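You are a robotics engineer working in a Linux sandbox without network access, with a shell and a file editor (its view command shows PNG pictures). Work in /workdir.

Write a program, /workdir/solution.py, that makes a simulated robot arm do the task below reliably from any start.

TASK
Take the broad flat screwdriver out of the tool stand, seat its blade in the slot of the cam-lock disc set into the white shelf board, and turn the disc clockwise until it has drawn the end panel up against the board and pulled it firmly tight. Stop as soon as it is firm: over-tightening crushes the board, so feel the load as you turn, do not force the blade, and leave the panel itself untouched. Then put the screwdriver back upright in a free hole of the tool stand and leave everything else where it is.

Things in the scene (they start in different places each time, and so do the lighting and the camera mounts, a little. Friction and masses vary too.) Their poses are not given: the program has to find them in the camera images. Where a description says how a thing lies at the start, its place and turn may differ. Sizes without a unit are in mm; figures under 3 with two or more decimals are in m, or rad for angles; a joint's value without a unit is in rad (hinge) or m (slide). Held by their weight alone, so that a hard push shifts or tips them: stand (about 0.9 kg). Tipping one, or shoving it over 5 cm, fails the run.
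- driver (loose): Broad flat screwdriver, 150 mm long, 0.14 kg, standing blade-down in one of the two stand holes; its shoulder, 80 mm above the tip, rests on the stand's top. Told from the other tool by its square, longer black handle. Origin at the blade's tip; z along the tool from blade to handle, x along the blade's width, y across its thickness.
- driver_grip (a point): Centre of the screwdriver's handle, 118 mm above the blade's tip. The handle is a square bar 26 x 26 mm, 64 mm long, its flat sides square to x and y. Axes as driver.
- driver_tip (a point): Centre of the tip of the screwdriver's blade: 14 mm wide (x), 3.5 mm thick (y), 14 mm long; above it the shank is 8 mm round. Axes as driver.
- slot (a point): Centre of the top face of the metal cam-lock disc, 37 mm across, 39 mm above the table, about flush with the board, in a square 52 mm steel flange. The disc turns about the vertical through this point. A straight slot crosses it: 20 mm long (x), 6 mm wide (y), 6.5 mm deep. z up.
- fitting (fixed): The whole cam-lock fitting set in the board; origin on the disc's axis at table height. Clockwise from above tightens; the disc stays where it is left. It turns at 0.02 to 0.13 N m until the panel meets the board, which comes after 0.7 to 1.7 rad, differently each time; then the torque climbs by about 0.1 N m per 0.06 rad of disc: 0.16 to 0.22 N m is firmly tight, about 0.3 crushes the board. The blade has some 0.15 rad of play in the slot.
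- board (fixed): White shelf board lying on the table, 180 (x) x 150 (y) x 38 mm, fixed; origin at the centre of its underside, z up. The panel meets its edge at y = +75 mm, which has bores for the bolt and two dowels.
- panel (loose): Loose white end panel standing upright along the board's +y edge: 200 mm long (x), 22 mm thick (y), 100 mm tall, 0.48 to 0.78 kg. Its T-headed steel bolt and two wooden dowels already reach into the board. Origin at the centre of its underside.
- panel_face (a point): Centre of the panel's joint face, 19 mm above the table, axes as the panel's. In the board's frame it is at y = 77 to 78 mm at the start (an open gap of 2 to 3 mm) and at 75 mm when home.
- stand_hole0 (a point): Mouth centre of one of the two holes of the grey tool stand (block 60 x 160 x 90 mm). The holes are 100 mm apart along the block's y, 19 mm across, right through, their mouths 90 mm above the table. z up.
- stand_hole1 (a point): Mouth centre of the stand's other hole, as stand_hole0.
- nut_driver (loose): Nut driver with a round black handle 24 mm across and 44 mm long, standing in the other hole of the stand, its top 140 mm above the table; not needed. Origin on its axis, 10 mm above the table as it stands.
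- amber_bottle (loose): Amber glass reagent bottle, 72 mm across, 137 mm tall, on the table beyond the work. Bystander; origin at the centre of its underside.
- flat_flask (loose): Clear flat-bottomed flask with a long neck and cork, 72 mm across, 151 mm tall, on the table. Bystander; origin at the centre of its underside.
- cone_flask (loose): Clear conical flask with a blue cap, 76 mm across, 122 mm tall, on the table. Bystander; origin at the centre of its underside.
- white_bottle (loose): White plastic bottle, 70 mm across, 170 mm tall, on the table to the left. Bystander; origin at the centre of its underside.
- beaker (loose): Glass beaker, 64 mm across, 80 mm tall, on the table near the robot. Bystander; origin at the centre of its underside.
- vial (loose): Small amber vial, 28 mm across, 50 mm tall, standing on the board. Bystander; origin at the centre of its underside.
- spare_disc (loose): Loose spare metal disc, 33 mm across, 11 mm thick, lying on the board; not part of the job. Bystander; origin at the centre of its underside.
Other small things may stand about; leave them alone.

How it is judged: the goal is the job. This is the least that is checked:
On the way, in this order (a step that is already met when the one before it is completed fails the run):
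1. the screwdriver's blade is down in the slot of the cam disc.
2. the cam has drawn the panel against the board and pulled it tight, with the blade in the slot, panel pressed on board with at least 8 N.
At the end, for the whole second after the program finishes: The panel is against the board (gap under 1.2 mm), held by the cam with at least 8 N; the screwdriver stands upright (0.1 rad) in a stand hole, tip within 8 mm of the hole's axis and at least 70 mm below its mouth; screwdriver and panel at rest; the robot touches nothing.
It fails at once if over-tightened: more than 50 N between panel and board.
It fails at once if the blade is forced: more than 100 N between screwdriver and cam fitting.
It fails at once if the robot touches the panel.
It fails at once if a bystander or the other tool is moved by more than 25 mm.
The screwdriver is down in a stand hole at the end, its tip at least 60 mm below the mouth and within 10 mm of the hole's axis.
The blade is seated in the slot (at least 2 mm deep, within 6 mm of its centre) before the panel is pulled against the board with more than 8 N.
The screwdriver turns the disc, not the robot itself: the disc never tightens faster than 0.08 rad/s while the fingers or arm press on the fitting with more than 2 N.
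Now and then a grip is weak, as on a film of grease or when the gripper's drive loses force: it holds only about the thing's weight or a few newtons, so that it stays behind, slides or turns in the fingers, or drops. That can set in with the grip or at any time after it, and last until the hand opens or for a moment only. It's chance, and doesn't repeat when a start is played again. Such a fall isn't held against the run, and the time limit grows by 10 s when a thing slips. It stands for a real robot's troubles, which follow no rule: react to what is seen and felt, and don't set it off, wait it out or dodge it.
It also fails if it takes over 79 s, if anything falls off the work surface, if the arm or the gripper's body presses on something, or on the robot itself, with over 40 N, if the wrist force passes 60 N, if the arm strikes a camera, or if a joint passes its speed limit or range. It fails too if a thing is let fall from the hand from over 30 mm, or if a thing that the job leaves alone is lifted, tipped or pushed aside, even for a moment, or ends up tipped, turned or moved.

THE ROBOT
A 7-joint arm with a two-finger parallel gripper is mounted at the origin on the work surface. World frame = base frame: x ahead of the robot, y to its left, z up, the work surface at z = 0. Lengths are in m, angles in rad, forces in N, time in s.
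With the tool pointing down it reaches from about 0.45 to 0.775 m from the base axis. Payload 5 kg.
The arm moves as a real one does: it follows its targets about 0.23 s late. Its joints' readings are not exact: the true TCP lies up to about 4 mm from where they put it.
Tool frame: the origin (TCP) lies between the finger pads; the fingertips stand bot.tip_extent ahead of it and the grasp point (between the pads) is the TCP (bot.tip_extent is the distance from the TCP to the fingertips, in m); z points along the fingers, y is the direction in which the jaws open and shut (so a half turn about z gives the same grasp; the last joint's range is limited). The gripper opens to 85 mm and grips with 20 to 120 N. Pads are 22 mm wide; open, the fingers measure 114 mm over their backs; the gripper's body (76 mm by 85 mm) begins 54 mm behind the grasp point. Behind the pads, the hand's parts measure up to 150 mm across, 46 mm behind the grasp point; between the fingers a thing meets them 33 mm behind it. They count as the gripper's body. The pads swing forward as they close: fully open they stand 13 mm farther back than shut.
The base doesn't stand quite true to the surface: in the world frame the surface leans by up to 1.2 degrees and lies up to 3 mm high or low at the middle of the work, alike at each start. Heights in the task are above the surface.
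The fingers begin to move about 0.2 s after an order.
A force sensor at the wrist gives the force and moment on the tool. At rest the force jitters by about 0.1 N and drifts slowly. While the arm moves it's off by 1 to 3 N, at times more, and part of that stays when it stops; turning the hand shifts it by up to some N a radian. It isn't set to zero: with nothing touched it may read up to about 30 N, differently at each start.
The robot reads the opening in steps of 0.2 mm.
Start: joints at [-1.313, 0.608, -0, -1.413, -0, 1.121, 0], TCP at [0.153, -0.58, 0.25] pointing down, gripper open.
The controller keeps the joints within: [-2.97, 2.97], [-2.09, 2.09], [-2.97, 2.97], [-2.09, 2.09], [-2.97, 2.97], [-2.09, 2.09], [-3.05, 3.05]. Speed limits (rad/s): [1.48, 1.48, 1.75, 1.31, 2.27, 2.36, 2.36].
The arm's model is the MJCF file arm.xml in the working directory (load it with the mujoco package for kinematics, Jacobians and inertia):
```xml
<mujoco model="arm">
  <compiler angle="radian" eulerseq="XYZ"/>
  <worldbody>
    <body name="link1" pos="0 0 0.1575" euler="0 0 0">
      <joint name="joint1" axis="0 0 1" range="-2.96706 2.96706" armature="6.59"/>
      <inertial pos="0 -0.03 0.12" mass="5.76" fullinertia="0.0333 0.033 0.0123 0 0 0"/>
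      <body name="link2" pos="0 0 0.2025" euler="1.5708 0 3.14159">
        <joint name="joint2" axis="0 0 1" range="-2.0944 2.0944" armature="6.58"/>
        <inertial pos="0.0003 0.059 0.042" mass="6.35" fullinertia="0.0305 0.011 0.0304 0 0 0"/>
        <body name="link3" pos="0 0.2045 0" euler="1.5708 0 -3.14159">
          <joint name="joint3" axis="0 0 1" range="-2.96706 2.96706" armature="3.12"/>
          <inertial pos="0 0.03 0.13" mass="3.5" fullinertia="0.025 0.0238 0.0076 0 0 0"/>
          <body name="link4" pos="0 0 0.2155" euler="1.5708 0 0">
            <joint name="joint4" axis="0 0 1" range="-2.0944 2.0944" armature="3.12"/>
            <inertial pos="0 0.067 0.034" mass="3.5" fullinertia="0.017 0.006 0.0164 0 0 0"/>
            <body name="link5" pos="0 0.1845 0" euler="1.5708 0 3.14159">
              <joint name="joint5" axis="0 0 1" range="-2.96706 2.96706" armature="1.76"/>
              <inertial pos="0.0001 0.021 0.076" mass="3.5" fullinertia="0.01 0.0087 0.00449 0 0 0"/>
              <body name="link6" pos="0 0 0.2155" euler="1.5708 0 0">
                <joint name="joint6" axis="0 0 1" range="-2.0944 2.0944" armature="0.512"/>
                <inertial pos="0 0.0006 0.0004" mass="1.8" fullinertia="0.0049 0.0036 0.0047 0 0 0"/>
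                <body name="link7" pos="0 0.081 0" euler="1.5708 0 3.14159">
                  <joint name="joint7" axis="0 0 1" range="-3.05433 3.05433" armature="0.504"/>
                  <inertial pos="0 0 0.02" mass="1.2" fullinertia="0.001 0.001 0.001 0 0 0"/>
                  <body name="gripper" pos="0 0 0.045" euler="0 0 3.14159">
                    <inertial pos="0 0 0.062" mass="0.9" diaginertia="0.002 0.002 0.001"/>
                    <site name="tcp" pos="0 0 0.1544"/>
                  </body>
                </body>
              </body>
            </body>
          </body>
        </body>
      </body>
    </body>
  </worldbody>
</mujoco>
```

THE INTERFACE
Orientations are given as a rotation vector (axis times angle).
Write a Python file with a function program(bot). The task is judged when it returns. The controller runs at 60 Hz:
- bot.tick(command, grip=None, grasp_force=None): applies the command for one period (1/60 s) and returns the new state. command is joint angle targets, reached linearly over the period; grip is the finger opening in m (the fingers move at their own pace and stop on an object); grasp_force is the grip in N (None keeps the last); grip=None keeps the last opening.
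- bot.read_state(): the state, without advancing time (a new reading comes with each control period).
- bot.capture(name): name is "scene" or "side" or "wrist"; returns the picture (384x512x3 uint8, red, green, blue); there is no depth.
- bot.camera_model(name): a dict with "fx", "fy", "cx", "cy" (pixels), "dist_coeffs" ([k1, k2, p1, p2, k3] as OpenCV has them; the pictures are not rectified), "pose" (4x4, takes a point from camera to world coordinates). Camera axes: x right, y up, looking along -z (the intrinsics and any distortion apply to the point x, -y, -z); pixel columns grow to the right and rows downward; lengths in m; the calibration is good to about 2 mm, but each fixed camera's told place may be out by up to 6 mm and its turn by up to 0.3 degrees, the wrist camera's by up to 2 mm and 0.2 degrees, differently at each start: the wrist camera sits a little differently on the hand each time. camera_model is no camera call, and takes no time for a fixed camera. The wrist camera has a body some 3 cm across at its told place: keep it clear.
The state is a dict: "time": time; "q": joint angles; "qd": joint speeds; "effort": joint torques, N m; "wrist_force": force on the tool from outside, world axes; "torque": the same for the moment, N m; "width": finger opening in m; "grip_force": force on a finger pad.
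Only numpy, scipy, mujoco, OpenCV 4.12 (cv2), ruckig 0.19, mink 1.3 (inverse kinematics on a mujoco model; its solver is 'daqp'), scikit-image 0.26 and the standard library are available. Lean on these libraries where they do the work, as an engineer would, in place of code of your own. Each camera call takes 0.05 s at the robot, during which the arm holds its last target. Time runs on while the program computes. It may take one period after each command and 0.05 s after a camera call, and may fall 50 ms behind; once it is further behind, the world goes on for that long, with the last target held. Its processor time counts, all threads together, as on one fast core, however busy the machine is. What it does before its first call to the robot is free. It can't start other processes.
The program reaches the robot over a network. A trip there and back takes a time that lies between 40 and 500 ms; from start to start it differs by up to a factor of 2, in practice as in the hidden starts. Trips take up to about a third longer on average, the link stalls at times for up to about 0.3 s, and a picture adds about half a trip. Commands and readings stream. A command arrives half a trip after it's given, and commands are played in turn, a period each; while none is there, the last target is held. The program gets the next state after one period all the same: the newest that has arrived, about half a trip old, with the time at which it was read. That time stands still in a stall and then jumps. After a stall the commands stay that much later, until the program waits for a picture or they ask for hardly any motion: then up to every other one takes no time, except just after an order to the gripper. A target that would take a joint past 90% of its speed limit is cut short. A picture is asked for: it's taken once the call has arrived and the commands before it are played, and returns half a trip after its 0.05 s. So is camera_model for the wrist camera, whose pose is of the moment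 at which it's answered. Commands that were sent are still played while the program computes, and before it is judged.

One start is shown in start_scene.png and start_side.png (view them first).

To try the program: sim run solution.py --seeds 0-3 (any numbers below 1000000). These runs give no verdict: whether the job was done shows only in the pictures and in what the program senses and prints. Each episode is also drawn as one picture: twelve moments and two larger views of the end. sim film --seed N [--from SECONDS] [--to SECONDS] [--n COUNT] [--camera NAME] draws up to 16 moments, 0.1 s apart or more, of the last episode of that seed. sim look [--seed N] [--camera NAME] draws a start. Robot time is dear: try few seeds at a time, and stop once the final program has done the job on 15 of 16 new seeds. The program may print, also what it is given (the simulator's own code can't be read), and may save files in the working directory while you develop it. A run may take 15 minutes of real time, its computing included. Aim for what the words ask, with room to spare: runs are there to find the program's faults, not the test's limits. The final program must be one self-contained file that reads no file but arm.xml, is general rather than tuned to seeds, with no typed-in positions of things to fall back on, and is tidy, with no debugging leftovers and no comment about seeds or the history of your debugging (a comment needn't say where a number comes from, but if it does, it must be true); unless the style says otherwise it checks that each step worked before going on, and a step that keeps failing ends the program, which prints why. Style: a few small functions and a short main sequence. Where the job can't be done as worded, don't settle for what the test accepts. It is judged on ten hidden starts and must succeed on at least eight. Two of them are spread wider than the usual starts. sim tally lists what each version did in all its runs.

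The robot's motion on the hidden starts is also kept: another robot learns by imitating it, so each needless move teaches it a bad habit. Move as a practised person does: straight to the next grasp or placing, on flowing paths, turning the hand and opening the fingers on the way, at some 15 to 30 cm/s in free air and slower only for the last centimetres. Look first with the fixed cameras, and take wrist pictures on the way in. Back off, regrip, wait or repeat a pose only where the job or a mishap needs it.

```bash
cd /workdir; ls -la; cat arm.xml | head -5; sim --help; nproc
```

View /workdir/start_scene.png

View /workdir/start_side.png

```text
total 500
drwxr-xr-x  3 agent agent   4096 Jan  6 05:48 .
drwxr-xr-x 23 root  root    4096 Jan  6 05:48 ..
-rw-r--r--  1 agent agent   2247 Jan  1  1970 arm.xml
drwxr-xr-x  2 agent agent   4096 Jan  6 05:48 pics
-rw-r--r--  1 agent agent 239234 Jan  1  1970 start_scene.png
-rw-r--r--  1 agent agent 251535 Jan  1  1970 start_side.png
<mujoco model="arm">
  <compiler angle="radian" eulerseq="XYZ"/>
  <worldbody>
    <body name="link1" pos="0 0 0.1575" euler="0 0 0">
      <joint name="joint1" axis="0 0 1" range="-2.96706 2.96706" armature="6.59"/>
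usage: sim [-h] {run,look,film,tally} ...

positional arguments:
  {run,look,film,tally}

options:
  -h, --help            show this help message and exit
4
```

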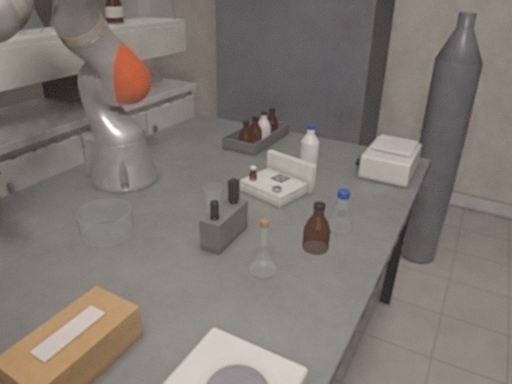

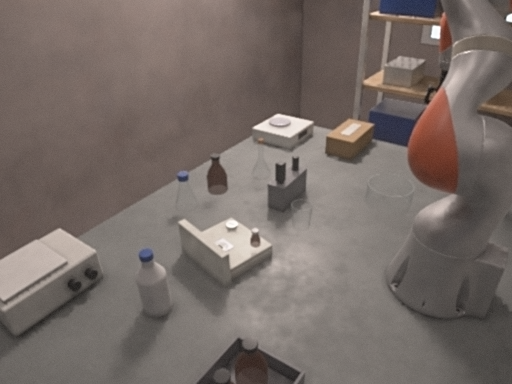

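```bash
cd /workdir; ls pics; for c in run look film tally; do sim $c --help; done; sim look --seed 1 --camera wrist; sim look --seed 1; python -c "import matplotlib" ; which python; python --version
```

```text
usage: sim run [-h] [--seeds SEEDS] [--film] program

positional arguments:
  program

options:
  -h, --help     show this help message and exit
  --seeds SEEDS
  --film
usage: sim look [-h] [--seed SEED] [--camera CAMERA]

options:
  -h, --help       show this help message and exit
  --seed SEED
  --camera CAMERA
usage: sim film [-h] [--seed SEED] [--from START] [--to STOP] [--n N]
                [--camera CAMERA]

options:
  -h, --help       show this help message and exit
  --seed SEED
  --from START
  --to STOP
  --n N
  --camera CAMERA
usage: sim tally [-h] [program]

positional arguments:
  program

options:
  -h, --help  show this help message and exit
picture: /workdir/pics/look_1.png
picture: /workdir/pics/look_2.png
/bin/python
Python 3.13.15
Traceback (most recent call last):
  File "<string>", line 1, in <module>
    import matplotlib
ModuleNotFoundError: No module named 'matplotlib'
```

View /workdir/pics/look_1.png

View /workdir/pics/look_2.png

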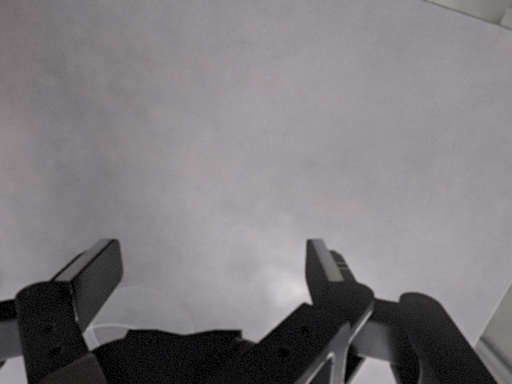

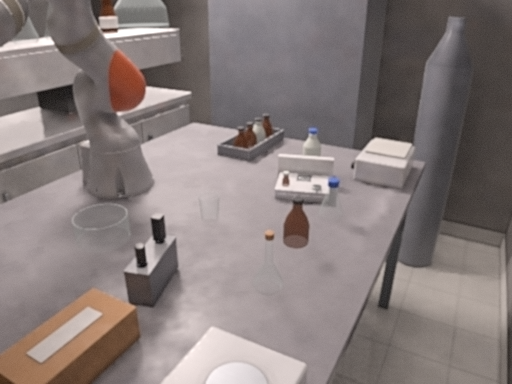

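```bash
cd /workdir; mkdir -p data; cat > probe0.py <<'E'
import numpy as np, pickle, time, os
def program(bot):
    d={'tip':bot.tip_extent,'s':bot.read_state()}
    for n in ('scene','side','wrist'):
        d[n]=bot.capture(n); d[n+'_m']=bot.camera_model(n)
        print(n,bot.read_state()['time'])
    k=len(os.listdir('data'))
    pickle.dump(d,open(f'data/f{time.time():.3f}.pkl','wb'))
    np.set_printoptions(precision=4,suppress=True)
    print({k:v for k,v in d.items() if k not in('scene','side','wrist')})
E
sim run probe0.py --seeds 0-1; ls data
```

```text
seed 0: ran (1.83 s)
  peaks (forces smoothed over 0.04 s; joint_speed as a share of its limit): {'wrist_N': 0.03, 'joint_speed': 0.0}
  printed:
    scene 0.125
    side 0.275
    wrist 0.5
    {'tip': 0.019, 's': {'time': 0.0, 'q': array([-1.313 ,  0.6078,  0.    , -1.4132,  0.    ,  1.1206,  0.    ]), 'qd': array([-0.0009, -0.0005, -0.0006,  0.0003,  0.0002,  0.0022, -0.    ]), 'effort': array([  0.4778, -58.6275,  -0.2359,  23.6852,  -0.6137,   0.0463,
             0.0375]), 'wrist_force': array([  8.057 ,  15.6374, -26.2024]), 'torque': array([ 0.5335, -0.0217,  0.1488]), 'grip_force': 0.0, 'width': 0.085338}, 'scene_m': {'fx': 417.73063670670695, 'fy': 417.73063670670695, 'cx': 251.66277105839856, 'cy': 187.7138872252586, 'dist_coeffs': array([-0.0854,  0.    ,  0.    ,  0.    ,  0.    ]), 'pose': array([[ 0.8768, -0.211 ,  0.4321,  1.0756],
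           [ 0.4808,  0.4052, -0.7776, -0.9586],
           [-0.011 ,  0.8896,  0.4567,  0.6722],
           [ 0.    ,  0.    ,  0.    ,  1.    ]])}, 'side_m': {'fx': 390.90541515517367, 'fy': 390.90541515517367, 'cx': 258.79390269984316, 'cy': 196.27550643650432, 'dist_coeffs': array([-0.1133,  0.    ,  0.    ,  0.    ,  0.    ]), 'pose': array([[-0.8152,  0.3123, -0.4878, -0.0257],
           [-0.5785, -0.3973,  0.7124,  0.8391],
           [ 0.0287,  0.8629,  0.5045,  0.6786],
           [ 0.    ,  0.    ,  0.    ,  1.    ]])}, 'wrist_m': {'fx': 308.2894273917503, 'fy': 308.2894273917503, 'cx': 252.2589243668138, 'cy': 187.6663445398668, 'dist_coeffs': array([-0.0271,  0.    ,  0.    ,  0.    ,  0.    ]), 'pose': array([[-0.9671,  0.2449,  0.0693,  0.1537],
           [-0.2546, -0.9306, -0.2629, -0.6513],
           [ 0.0001, -0.2719,  0.9623,  0.3746],
           [ 0.    ,  0.    ,  0.    ,  1.    ]])}}
seed 1: ran (1.7 s)
  peaks (forces smoothed over 0.04 s; joint_speed as a share of its limit): {'wrist_N': 0.03, 'joint_speed': 0.0}
  printed:
    scene 0.1
    side 0.2167
    wrist 0.3833
    {'tip': 0.019, 's': {'time': 0.0, 'q': array([-1.313 ,  0.6078,  0.    , -1.4132,  0.    ,  1.1206, -0.    ]), 'qd': array([-0.0008, -0.0002,  0.0009,  0.001 ,  0.0003,  0.0016,  0.0002]), 'effort': array([  0.4833, -58.5868,  -0.2163,  23.7337,  -0.5774,   0.062 ,
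             0.0368]), 'wrist_force': array([  2.3706, -14.7993,  -6.7537]), 'torque': array([ 0.0405, -0.0248,  0.0492]), 'grip_force': 0.0, 'width': 0.085338}, 'scene_m': {'fx': 417.73063670670695, 'fy': 417.73063670670695, 'cx': 251.66277105839856, 'cy': 187.7138872252586, 'dist_coeffs': array([-0.0854,  0.    ,  0.    ,  0.    ,  0.    ]), 'pose': array([[ 0.8793, -0.2006,  0.4319,  1.0783],
           [ 0.4762,  0.3775, -0.7942, -0.9806],
           [-0.0037,  0.904 ,  0.4275,  0.6342],
           [ 0.    ,  0.    ,  0.    ,  1.    ]])}, 'side_m': {'fx': 390.90541515517367, 'fy': 390.90541515517367, 'cx': 258.79390269984316, 'cy': 196.27550643650432, 'dist_coeffs': array([-0.1133,  0.    ,  0.    ,  0.    ,  0.    ]), 'pose': array([[-0.8294,  0.2816, -0.4824, -0.0261],
           [-0.5586, -0.4274,  0.7108,  0.8537],
           [-0.006 ,  0.8591,  0.5118,  0.6927],
           [ 0.    ,  0.    ,  0.    ,  1.    ]])}, 'wrist_m': {'fx': 308.2894273917503, 'fy': 308.2894273917503, 'cx': 252.2589243668138, 'cy': 187.6663445398668, 'dist_coeffs': array([-0.0271,  0.    ,  0.    ,  0.    ,  0.    ]), 'pose': array([[-0.9671,  0.2449,  0.0693,  0.1537],
           [-0.2546, -0.9306, -0.2629, -0.6513],
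           [ 0.0001, -0.2719,  0.9623,  0.3746],
           [ 0.    ,  0.    ,  0.    ,  1.    ]])}}
2 run
f1799214568.714.pkl
f1799214570.162.pkl
```

```bash
cd /workdir; sim run probe0.py --seeds 2-19 | grep -E "seed|  wrist [0-9]"; cat > view0.py <<'E'
import pickle,glob,cv2,numpy as np
fs=sorted(glob.glob('data/f*.pkl'))
for n,(x0,x1,y0,y1) in (('scene',(90,390,110,320)),('side',(110,410,110,320))):
    ims=[]
    for i,f in enumerate(fs):
        d=pickle.load(open(f,'rb'))
        im=cv2.resize(d[n][y0:y1,x0:x1,::-1],None,fx=1.5,fy=1.5,interpolation=cv2.INTER_CUBIC)
        cv2.putText(im,str(i),(5,20),0,.7,(0,255,255),2);ims.append(im)
    cv2.imwrite(f'pics/all_{n}.png',np.vstack([np.hstack(ims[i:i+4]) for i in range(0,20,4)]))
E
python view0.py
```

View /workdir/pics/all_scene.png

View /workdir/pics/all_side.png

```text
seed 2: ran (1.8 s)
    wrist 0.4667
seed 3: ran (1.68 s)
    wrist 0.3667
seed 4: ran (1.73 s)
    wrist 0.4083
seed 5: ran (1.72 s)
    wrist 0.3917
seed 6: ran (1.7 s)
    wrist 0.3833
seed 7: ran (1.75 s)
    wrist 0.425
seed 8: ran (1.87 s)
    wrist 0.5333
seed 9: ran (1.87 s)
    wrist 0.5417
seed 10: ran (1.73 s)
    wrist 0.4083
seed 11: ran (1.77 s)
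    wrist 0.4417
seed 12: ran (1.74 s)
    wrist 0.4167
seed 13: ran (1.77 s)
    wrist 0.4417
seed 14: ran (1.72 s)
    wrist 0.3917
seed 15: ran (1.79 s)
    wrist 0.4667
seed 16: ran (1.76 s)
    wrist 0.4333
seed 17: ran (1.79 s)
    wrist 0.4583
seed 18: ran (1.8 s)
    wrist 0.4667
seed 19: ran (1.77 s)
    wrist 0.4417
```

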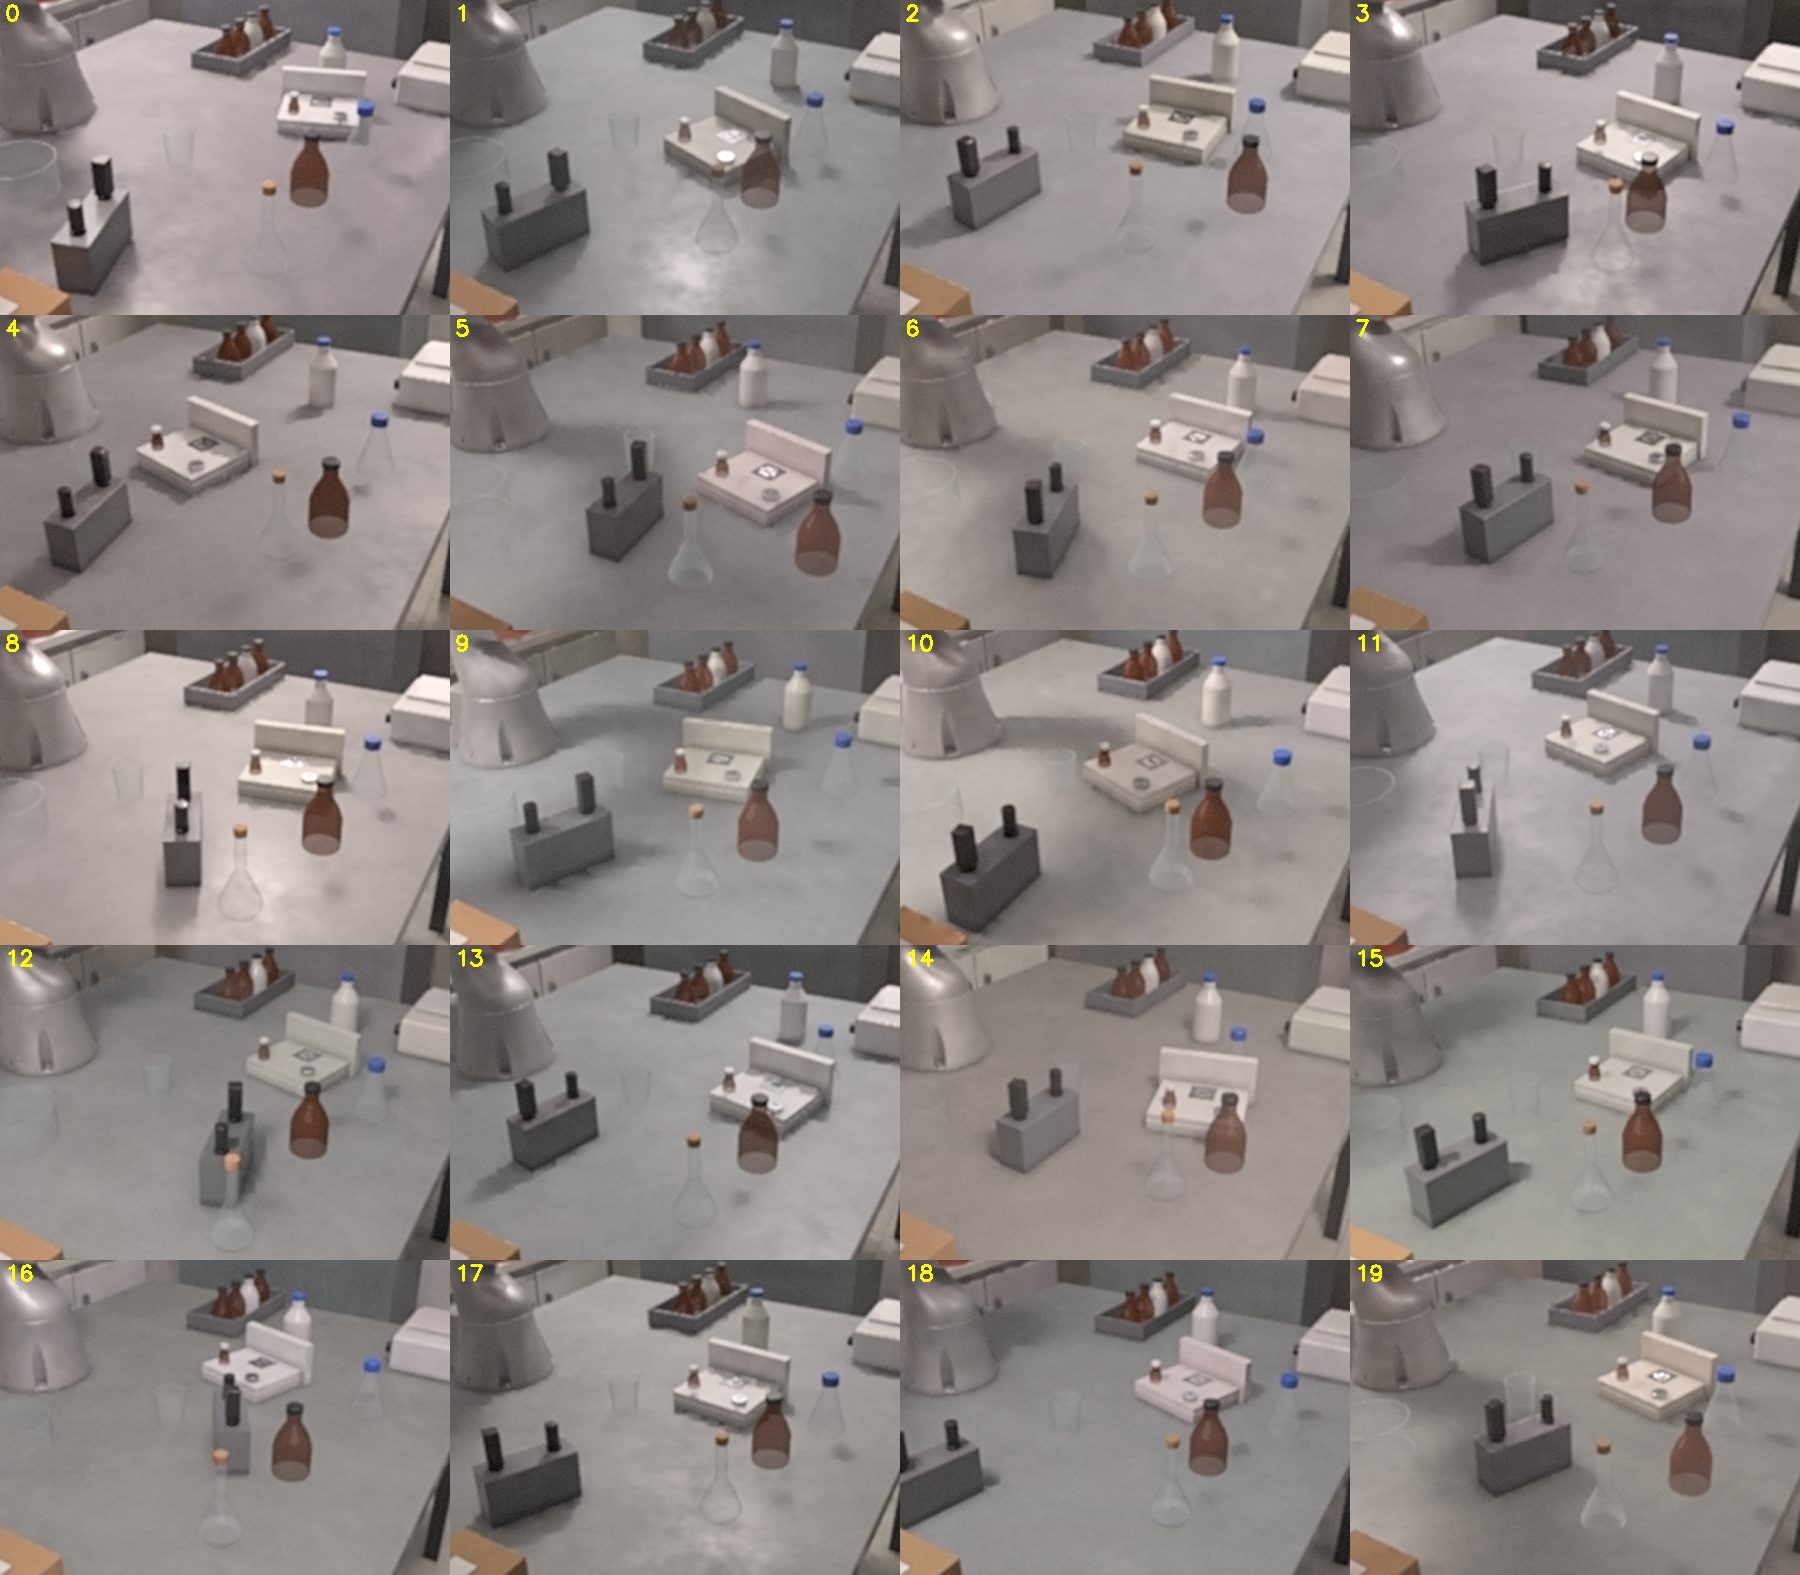

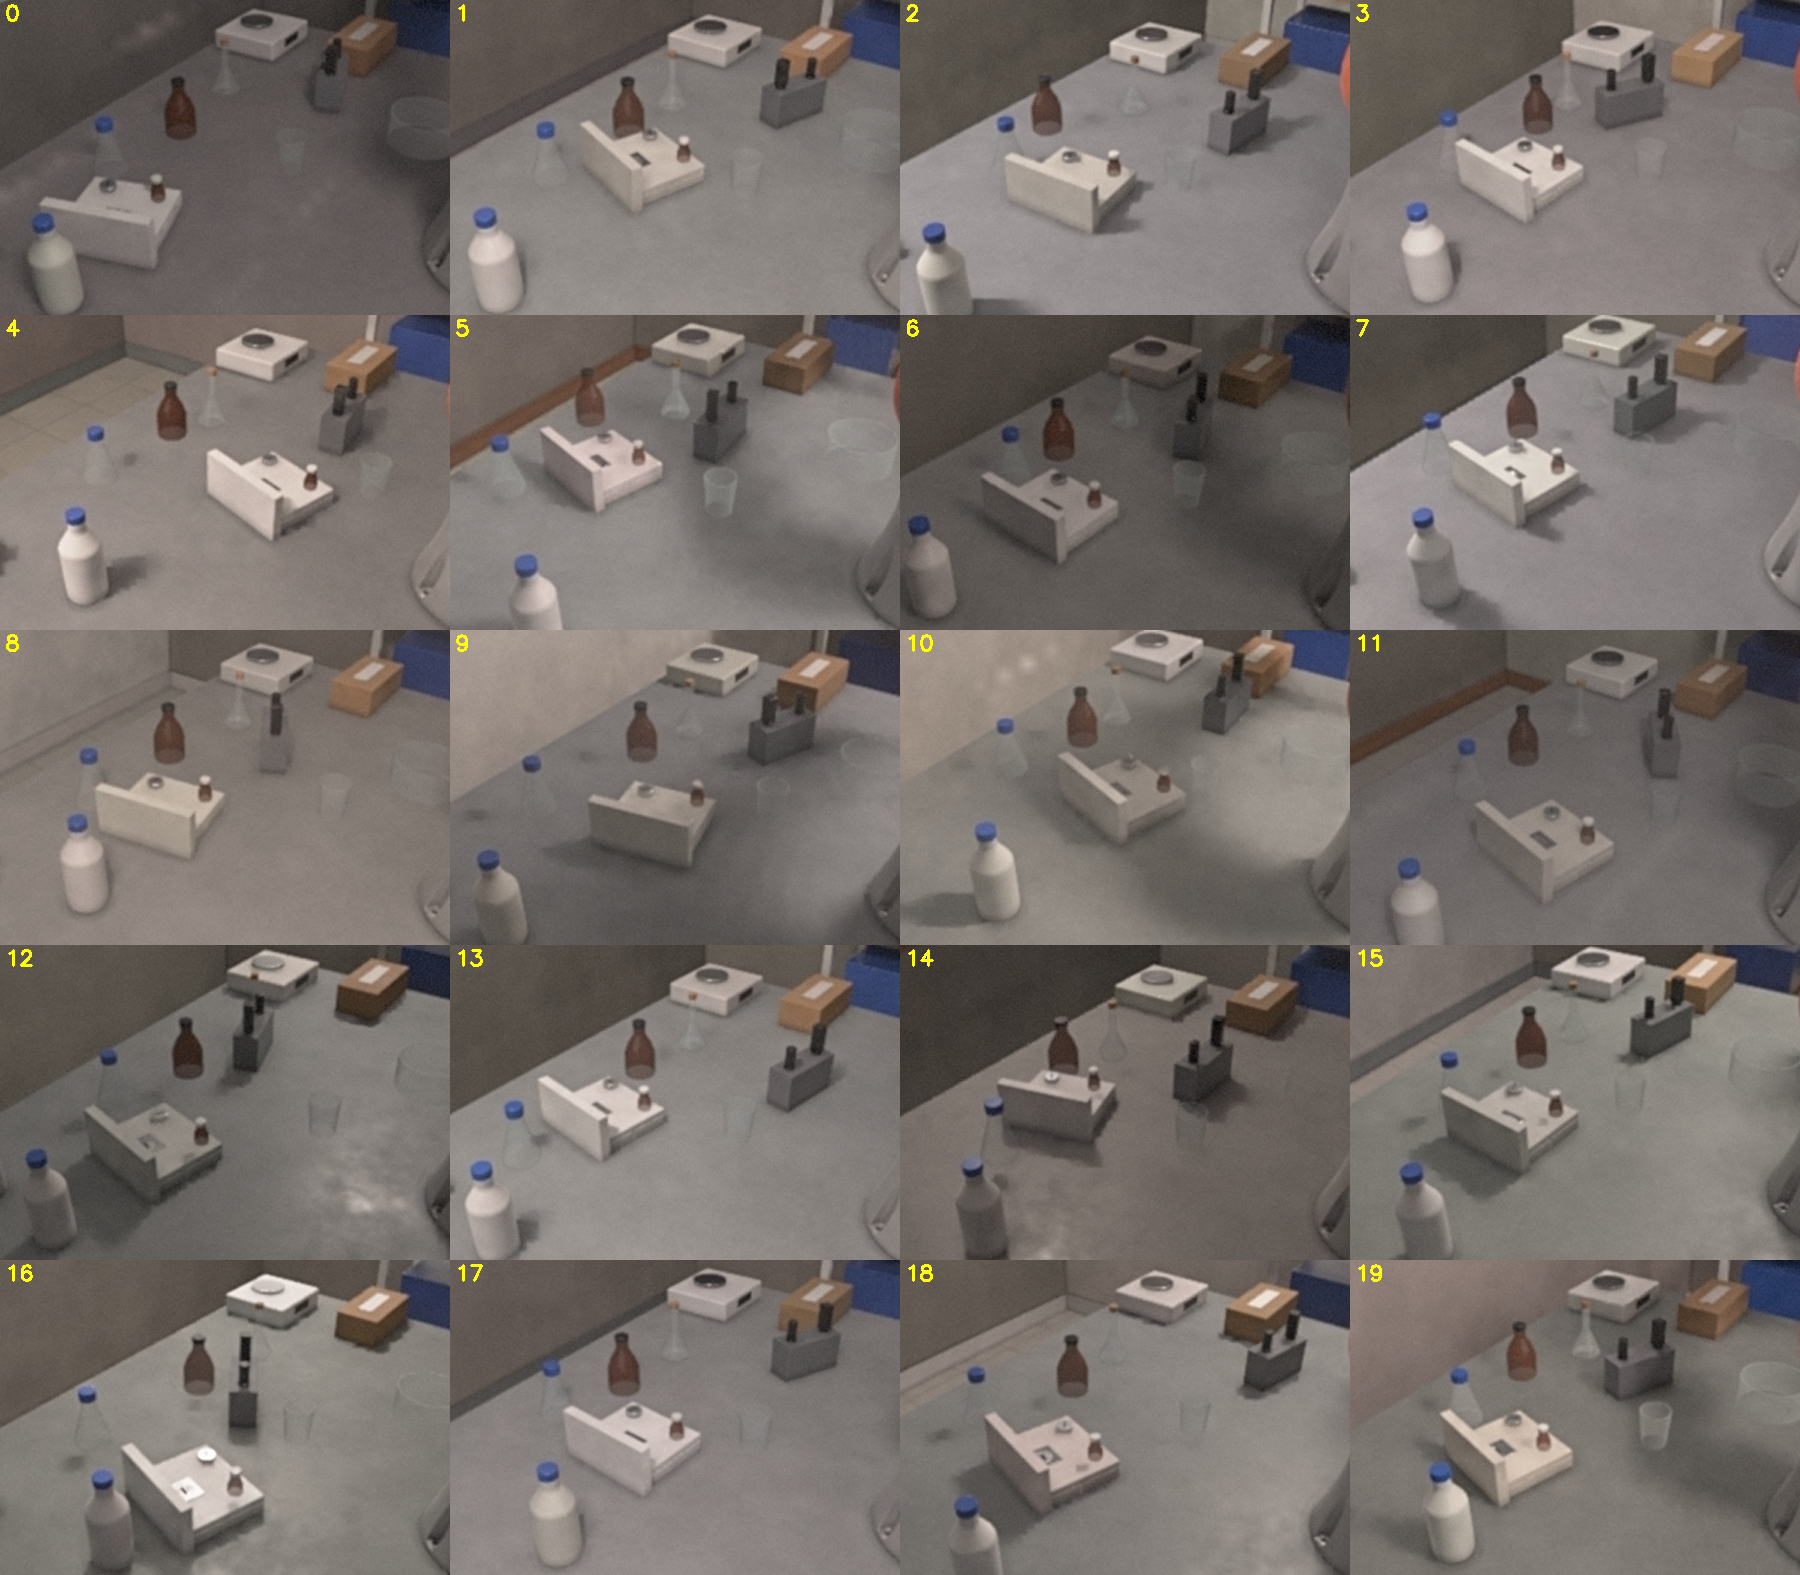

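```bash
cd /workdir; cat > vis.py <<'E'
import cv2, numpy as np
from scipy.ndimage import map_coordinates
cv2.setNumThreads(1)
def rot_z(a):
    c, s = np.cos(a), np.sin(a)
    return np.array([[c, -s, 0], [s, c, 0], [0, 0, 1.0]])

class View:
    def __init__(self, picture, model, pose):
        self.rgb=picture
        self.model, self.R, self.eye = model, pose[:3, :3], pose[:3, 3]
        self.grey = picture.astype(np.float32).mean(axis=2)
        self.log = np.log(self.grey + 15)
    def project(self, points):
        p = (points - self.eye) @ self.R
        x, y = p[..., 0] / -p[..., 2], p[..., 1] / p[..., 2]
        m = self.model
        k1,k2,p1,p2,k3=m['dist_coeffs']
        r2 = np.minimum(x * x + y * y,1.5)
        k = 1 + r2*(k1+r2*(k2+r2*k3))
        return np.stack([m['fx'] * x * k + m['cx'], m['fy'] * y * k + m['cy']], axis=-1)
    def sample(self, points, image=None):
        uv = self.project(points).astype(np.float32)
        return cv2.remap(self.log if image is None else image, uv, None, cv2.INTER_LINEAR, borderMode=cv2.BORDER_REPLICATE)

STAND=[((0,0,.045),(.03,.08,.045))]
BOARD=[((0,0,.019),(.09,.075,.019)),((0,.0885,.05),(.1,.011,.05))]
def level_edges(boxes):
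    "(a, b, outward normal, is_top)"
    for c,h in boxes:
        c,h=np.array(c,float),np.array(h)
        for n in np.array([[1,0,0],[0,1,0],[-1,0,0],[0,-1,0.]]):
            t=np.array([-n[1],n[0],0])
            for up in (1,-1):
                m=c+h*n+[0,0,up*h[2]]
                yield m-h*t,m+h*t,n
def hidden(points, eye, boxes):
    out=np.zeros(len(points),bool)
    d=eye-points+1e-9
    for c,h in boxes:
        h=np.array(h)-1e-4
        t0,t1=(c-h-points)/d,(c+h-points)/d
        near,far=np.minimum(t0,t1).max(1),np.maximum(t0,t1).min(1)
        out|=(near<far)&(far>0)
    return out
CELL=.005
def search(views, boxes, yaws):
    xs,ys=np.arange(.15,.95,CELL),np.arange(-.7,.7,CELL)
    X,Y=np.meshgrid(xs,ys)
    pad=30
    edges=list(level_edges(boxes))
    ts=np.linspace(.08,.92,7)[:,None]
    pts=np.array([a+ts*(b-a) for a,b,n in edges])
    grads={}
    for i,v in enumerate(views):
        for z in set(pts[:,0,2]):
            flat=cv2.GaussianBlur(v.sample(np.dstack([X,Y,X*0+z])),(0,0),1.0)
            gy,gx=np.gradient(flat)
            k=1/np.sqrt(gx*gx+gy*gy+.02**2)
            grads[i,z]=gx*k,gy*k
    H,W=X.shape[0]-2*pad,X.shape[1]-2*pad
    centre=np.array([xs.mean(),0,0])
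    scores=[]
    for yaw in yaws:
        R=rot_z(yaw); s=np.zeros((H,W),np.float32);cnt=0
        for i,v in enumerate(views):
            vis=~hidden(pts.reshape(-1,3),(v.eye-centre)@R,boxes).reshape(len(pts),-1)
            for (a,b,n),p,ok in zip(edges,pts,vis):
                if ok.sum()<4: continue
                gx,gy=grads[i,p[0,2]]; n=(R@n).astype(np.float32)
                g=gx*n[0]+gy*n[1]
                w=np.linalg.norm(b-a)**.5
                acc=np.zeros((H,W),np.float32)
                for c,r in np.rint((p[ok]@R.T)[:,:2]/CELL).astype(int)+pad: acc+=g[r:r+H,c:c+W]
                s+=acc*acc*np.float32(w/ok.sum()**2);cnt+=w
        scores.append(s/cnt)
    scores=np.array(scores)
    k,r,c=np.unravel_index(scores.argmax(),scores.shape)
    m=scores.max(0).copy(); best=m.max(); m[max(r-8,0):r+9,max(c-8,0):c+9]=0
    return np.array([xs[c+pad],ys[r+pad],0,yaws[k]]),best,m.max()
E
cat > t1.py <<'E'
import pickle,glob,time
from vis import *
ims=[]
for i,f in enumerate(sorted(glob.glob('data/f*.pkl'))):
    d=pickle.load(open(f,'rb'))
    vs=[View(d[n],d[n+'_m'],d[n+'_m']['pose']) for n in('scene','side')]
    t=time.process_time()
    s=search(vs,STAND,np.radians(np.arange(-90,90,6)));b=search(vs,BOARD,np.radians(np.arange(-180,180,6)))
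    print(i,s[0].round(3),'%.2f %.2f'%s[1:],b[0].round(3),'%.2f %.2f'%b[1:],round(time.process_time()-t,2))
    im=cv2.resize(d['scene'][...,::-1],None,fx=1.5,fy=1.5)
    for p,B in((s[0],STAND),(b[0],BOARD)):
        for a,b_,n in level_edges(B):
            uv=(vs[0].project(np.array([a,b_])@rot_z(p[3]).T+p[:3])+.5)*1.5-.5
            cv2.line(im,*[tuple(u) for u in np.rint(uv).astype(int)],(0,255,0),1)
    ims.append(im[165:480,135:585])
cv2.imwrite('pics/o.png',np.vstack([np.hstack(ims[i:i+4]) for i in range(0,20,4)]))
E
python t1.py
```

View /workdir/pics/o.png

```text
0 [ 0.485 -0.385  0.     0.314] 0.45 0.45 [0.61  0.245 0.    0.314] 0.51 0.35 0.32
1 [ 0.44  -0.36   0.    -0.314] 0.53 0.42 [ 0.58   0.05   0.    -0.314] 0.55 0.33 0.35
2 [ 0.4   -0.28   0.    -0.105] 0.56 0.42 [0.575 0.085 0.    0.   ] 0.52 0.34 0.34
3 [ 0.565 -0.285  0.    -0.524] 0.56 0.41 [ 0.615  0.06   0.    -0.105] 0.55 0.33 0.3
4 [ 0.425 -0.32   0.     0.105] 0.52 0.40 [ 0.435 -0.01   0.    -0.314] 0.61 0.31 0.31
5 [ 0.515 -0.195  0.     0.   ] 0.54 0.43 [ 0.66   0.035  0.    -0.314] 0.59 0.35 0.34
6 [ 0.505 -0.28   0.     0.524] 0.50 0.41 [ 0.585  0.125  0.    -0.105] 0.59 0.34 0.3
7 [ 0.515 -0.255  0.    -0.209] 0.57 0.46 [ 0.605  0.095  0.    -0.209] 0.51 0.30 0.3
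8 [ 0.55  -0.2    0.     0.419] 0.44 0.42 [0.61  0.125 0.    0.209] 0.51 0.36 0.34
9 [ 0.46  -0.325  0.    -0.419] 0.51 0.44 [0.53  0.075 0.    0.209] 0.52 0.33 0.31
10 [ 0.525 -0.38   0.     0.524] 0.50 0.45 [ 0.51   0.03   0.    -0.314] 0.47 0.34 0.35
11 [ 0.49  -0.255  0.     0.628] 0.48 0.41 [ 0.49   0.16   0.    -0.209] 0.54 0.30 0.36
12 [ 0.64  -0.2    0.     0.419] 0.51 0.44 [ 0.565  0.215  0.    -0.209] 0.41 0.37 0.31
13 [ 0.375 -0.24   0.    -0.209] 0.60 0.42 [ 0.65   0.08   0.    -0.209] 0.50 0.32 0.28
14 [ 0.475 -0.21   0.    -0.105] 0.50 0.43 [0.68  0.035 0.    0.314] 0.52 0.38 0.29
15 [ 0.5   -0.35   0.    -0.209] 0.60 0.49 [ 0.59   0.105  0.    -0.105] 0.52 0.31 0.32
16 [ 0.565 -0.08   0.     0.524] 0.51 0.48 [ 0.465  0.21   0.    -0.314] 0.52 0.37 0.36
17 [ 0.425 -0.38   0.    -0.419] 0.58 0.43 [ 0.555  0.095  0.    -0.105] 0.61 0.33 0.33
18 [ 0.365 -0.395  0.    -0.209] 0.52 0.46 [ 0.56   0.18   0.    -0.314] 0.58 0.34 0.35
19 [ 0.51  -0.21   0.    -0.419] 0.47 0.45 [ 0.585  0.17   0.    -0.314] 0.51 0.35 0.36
```

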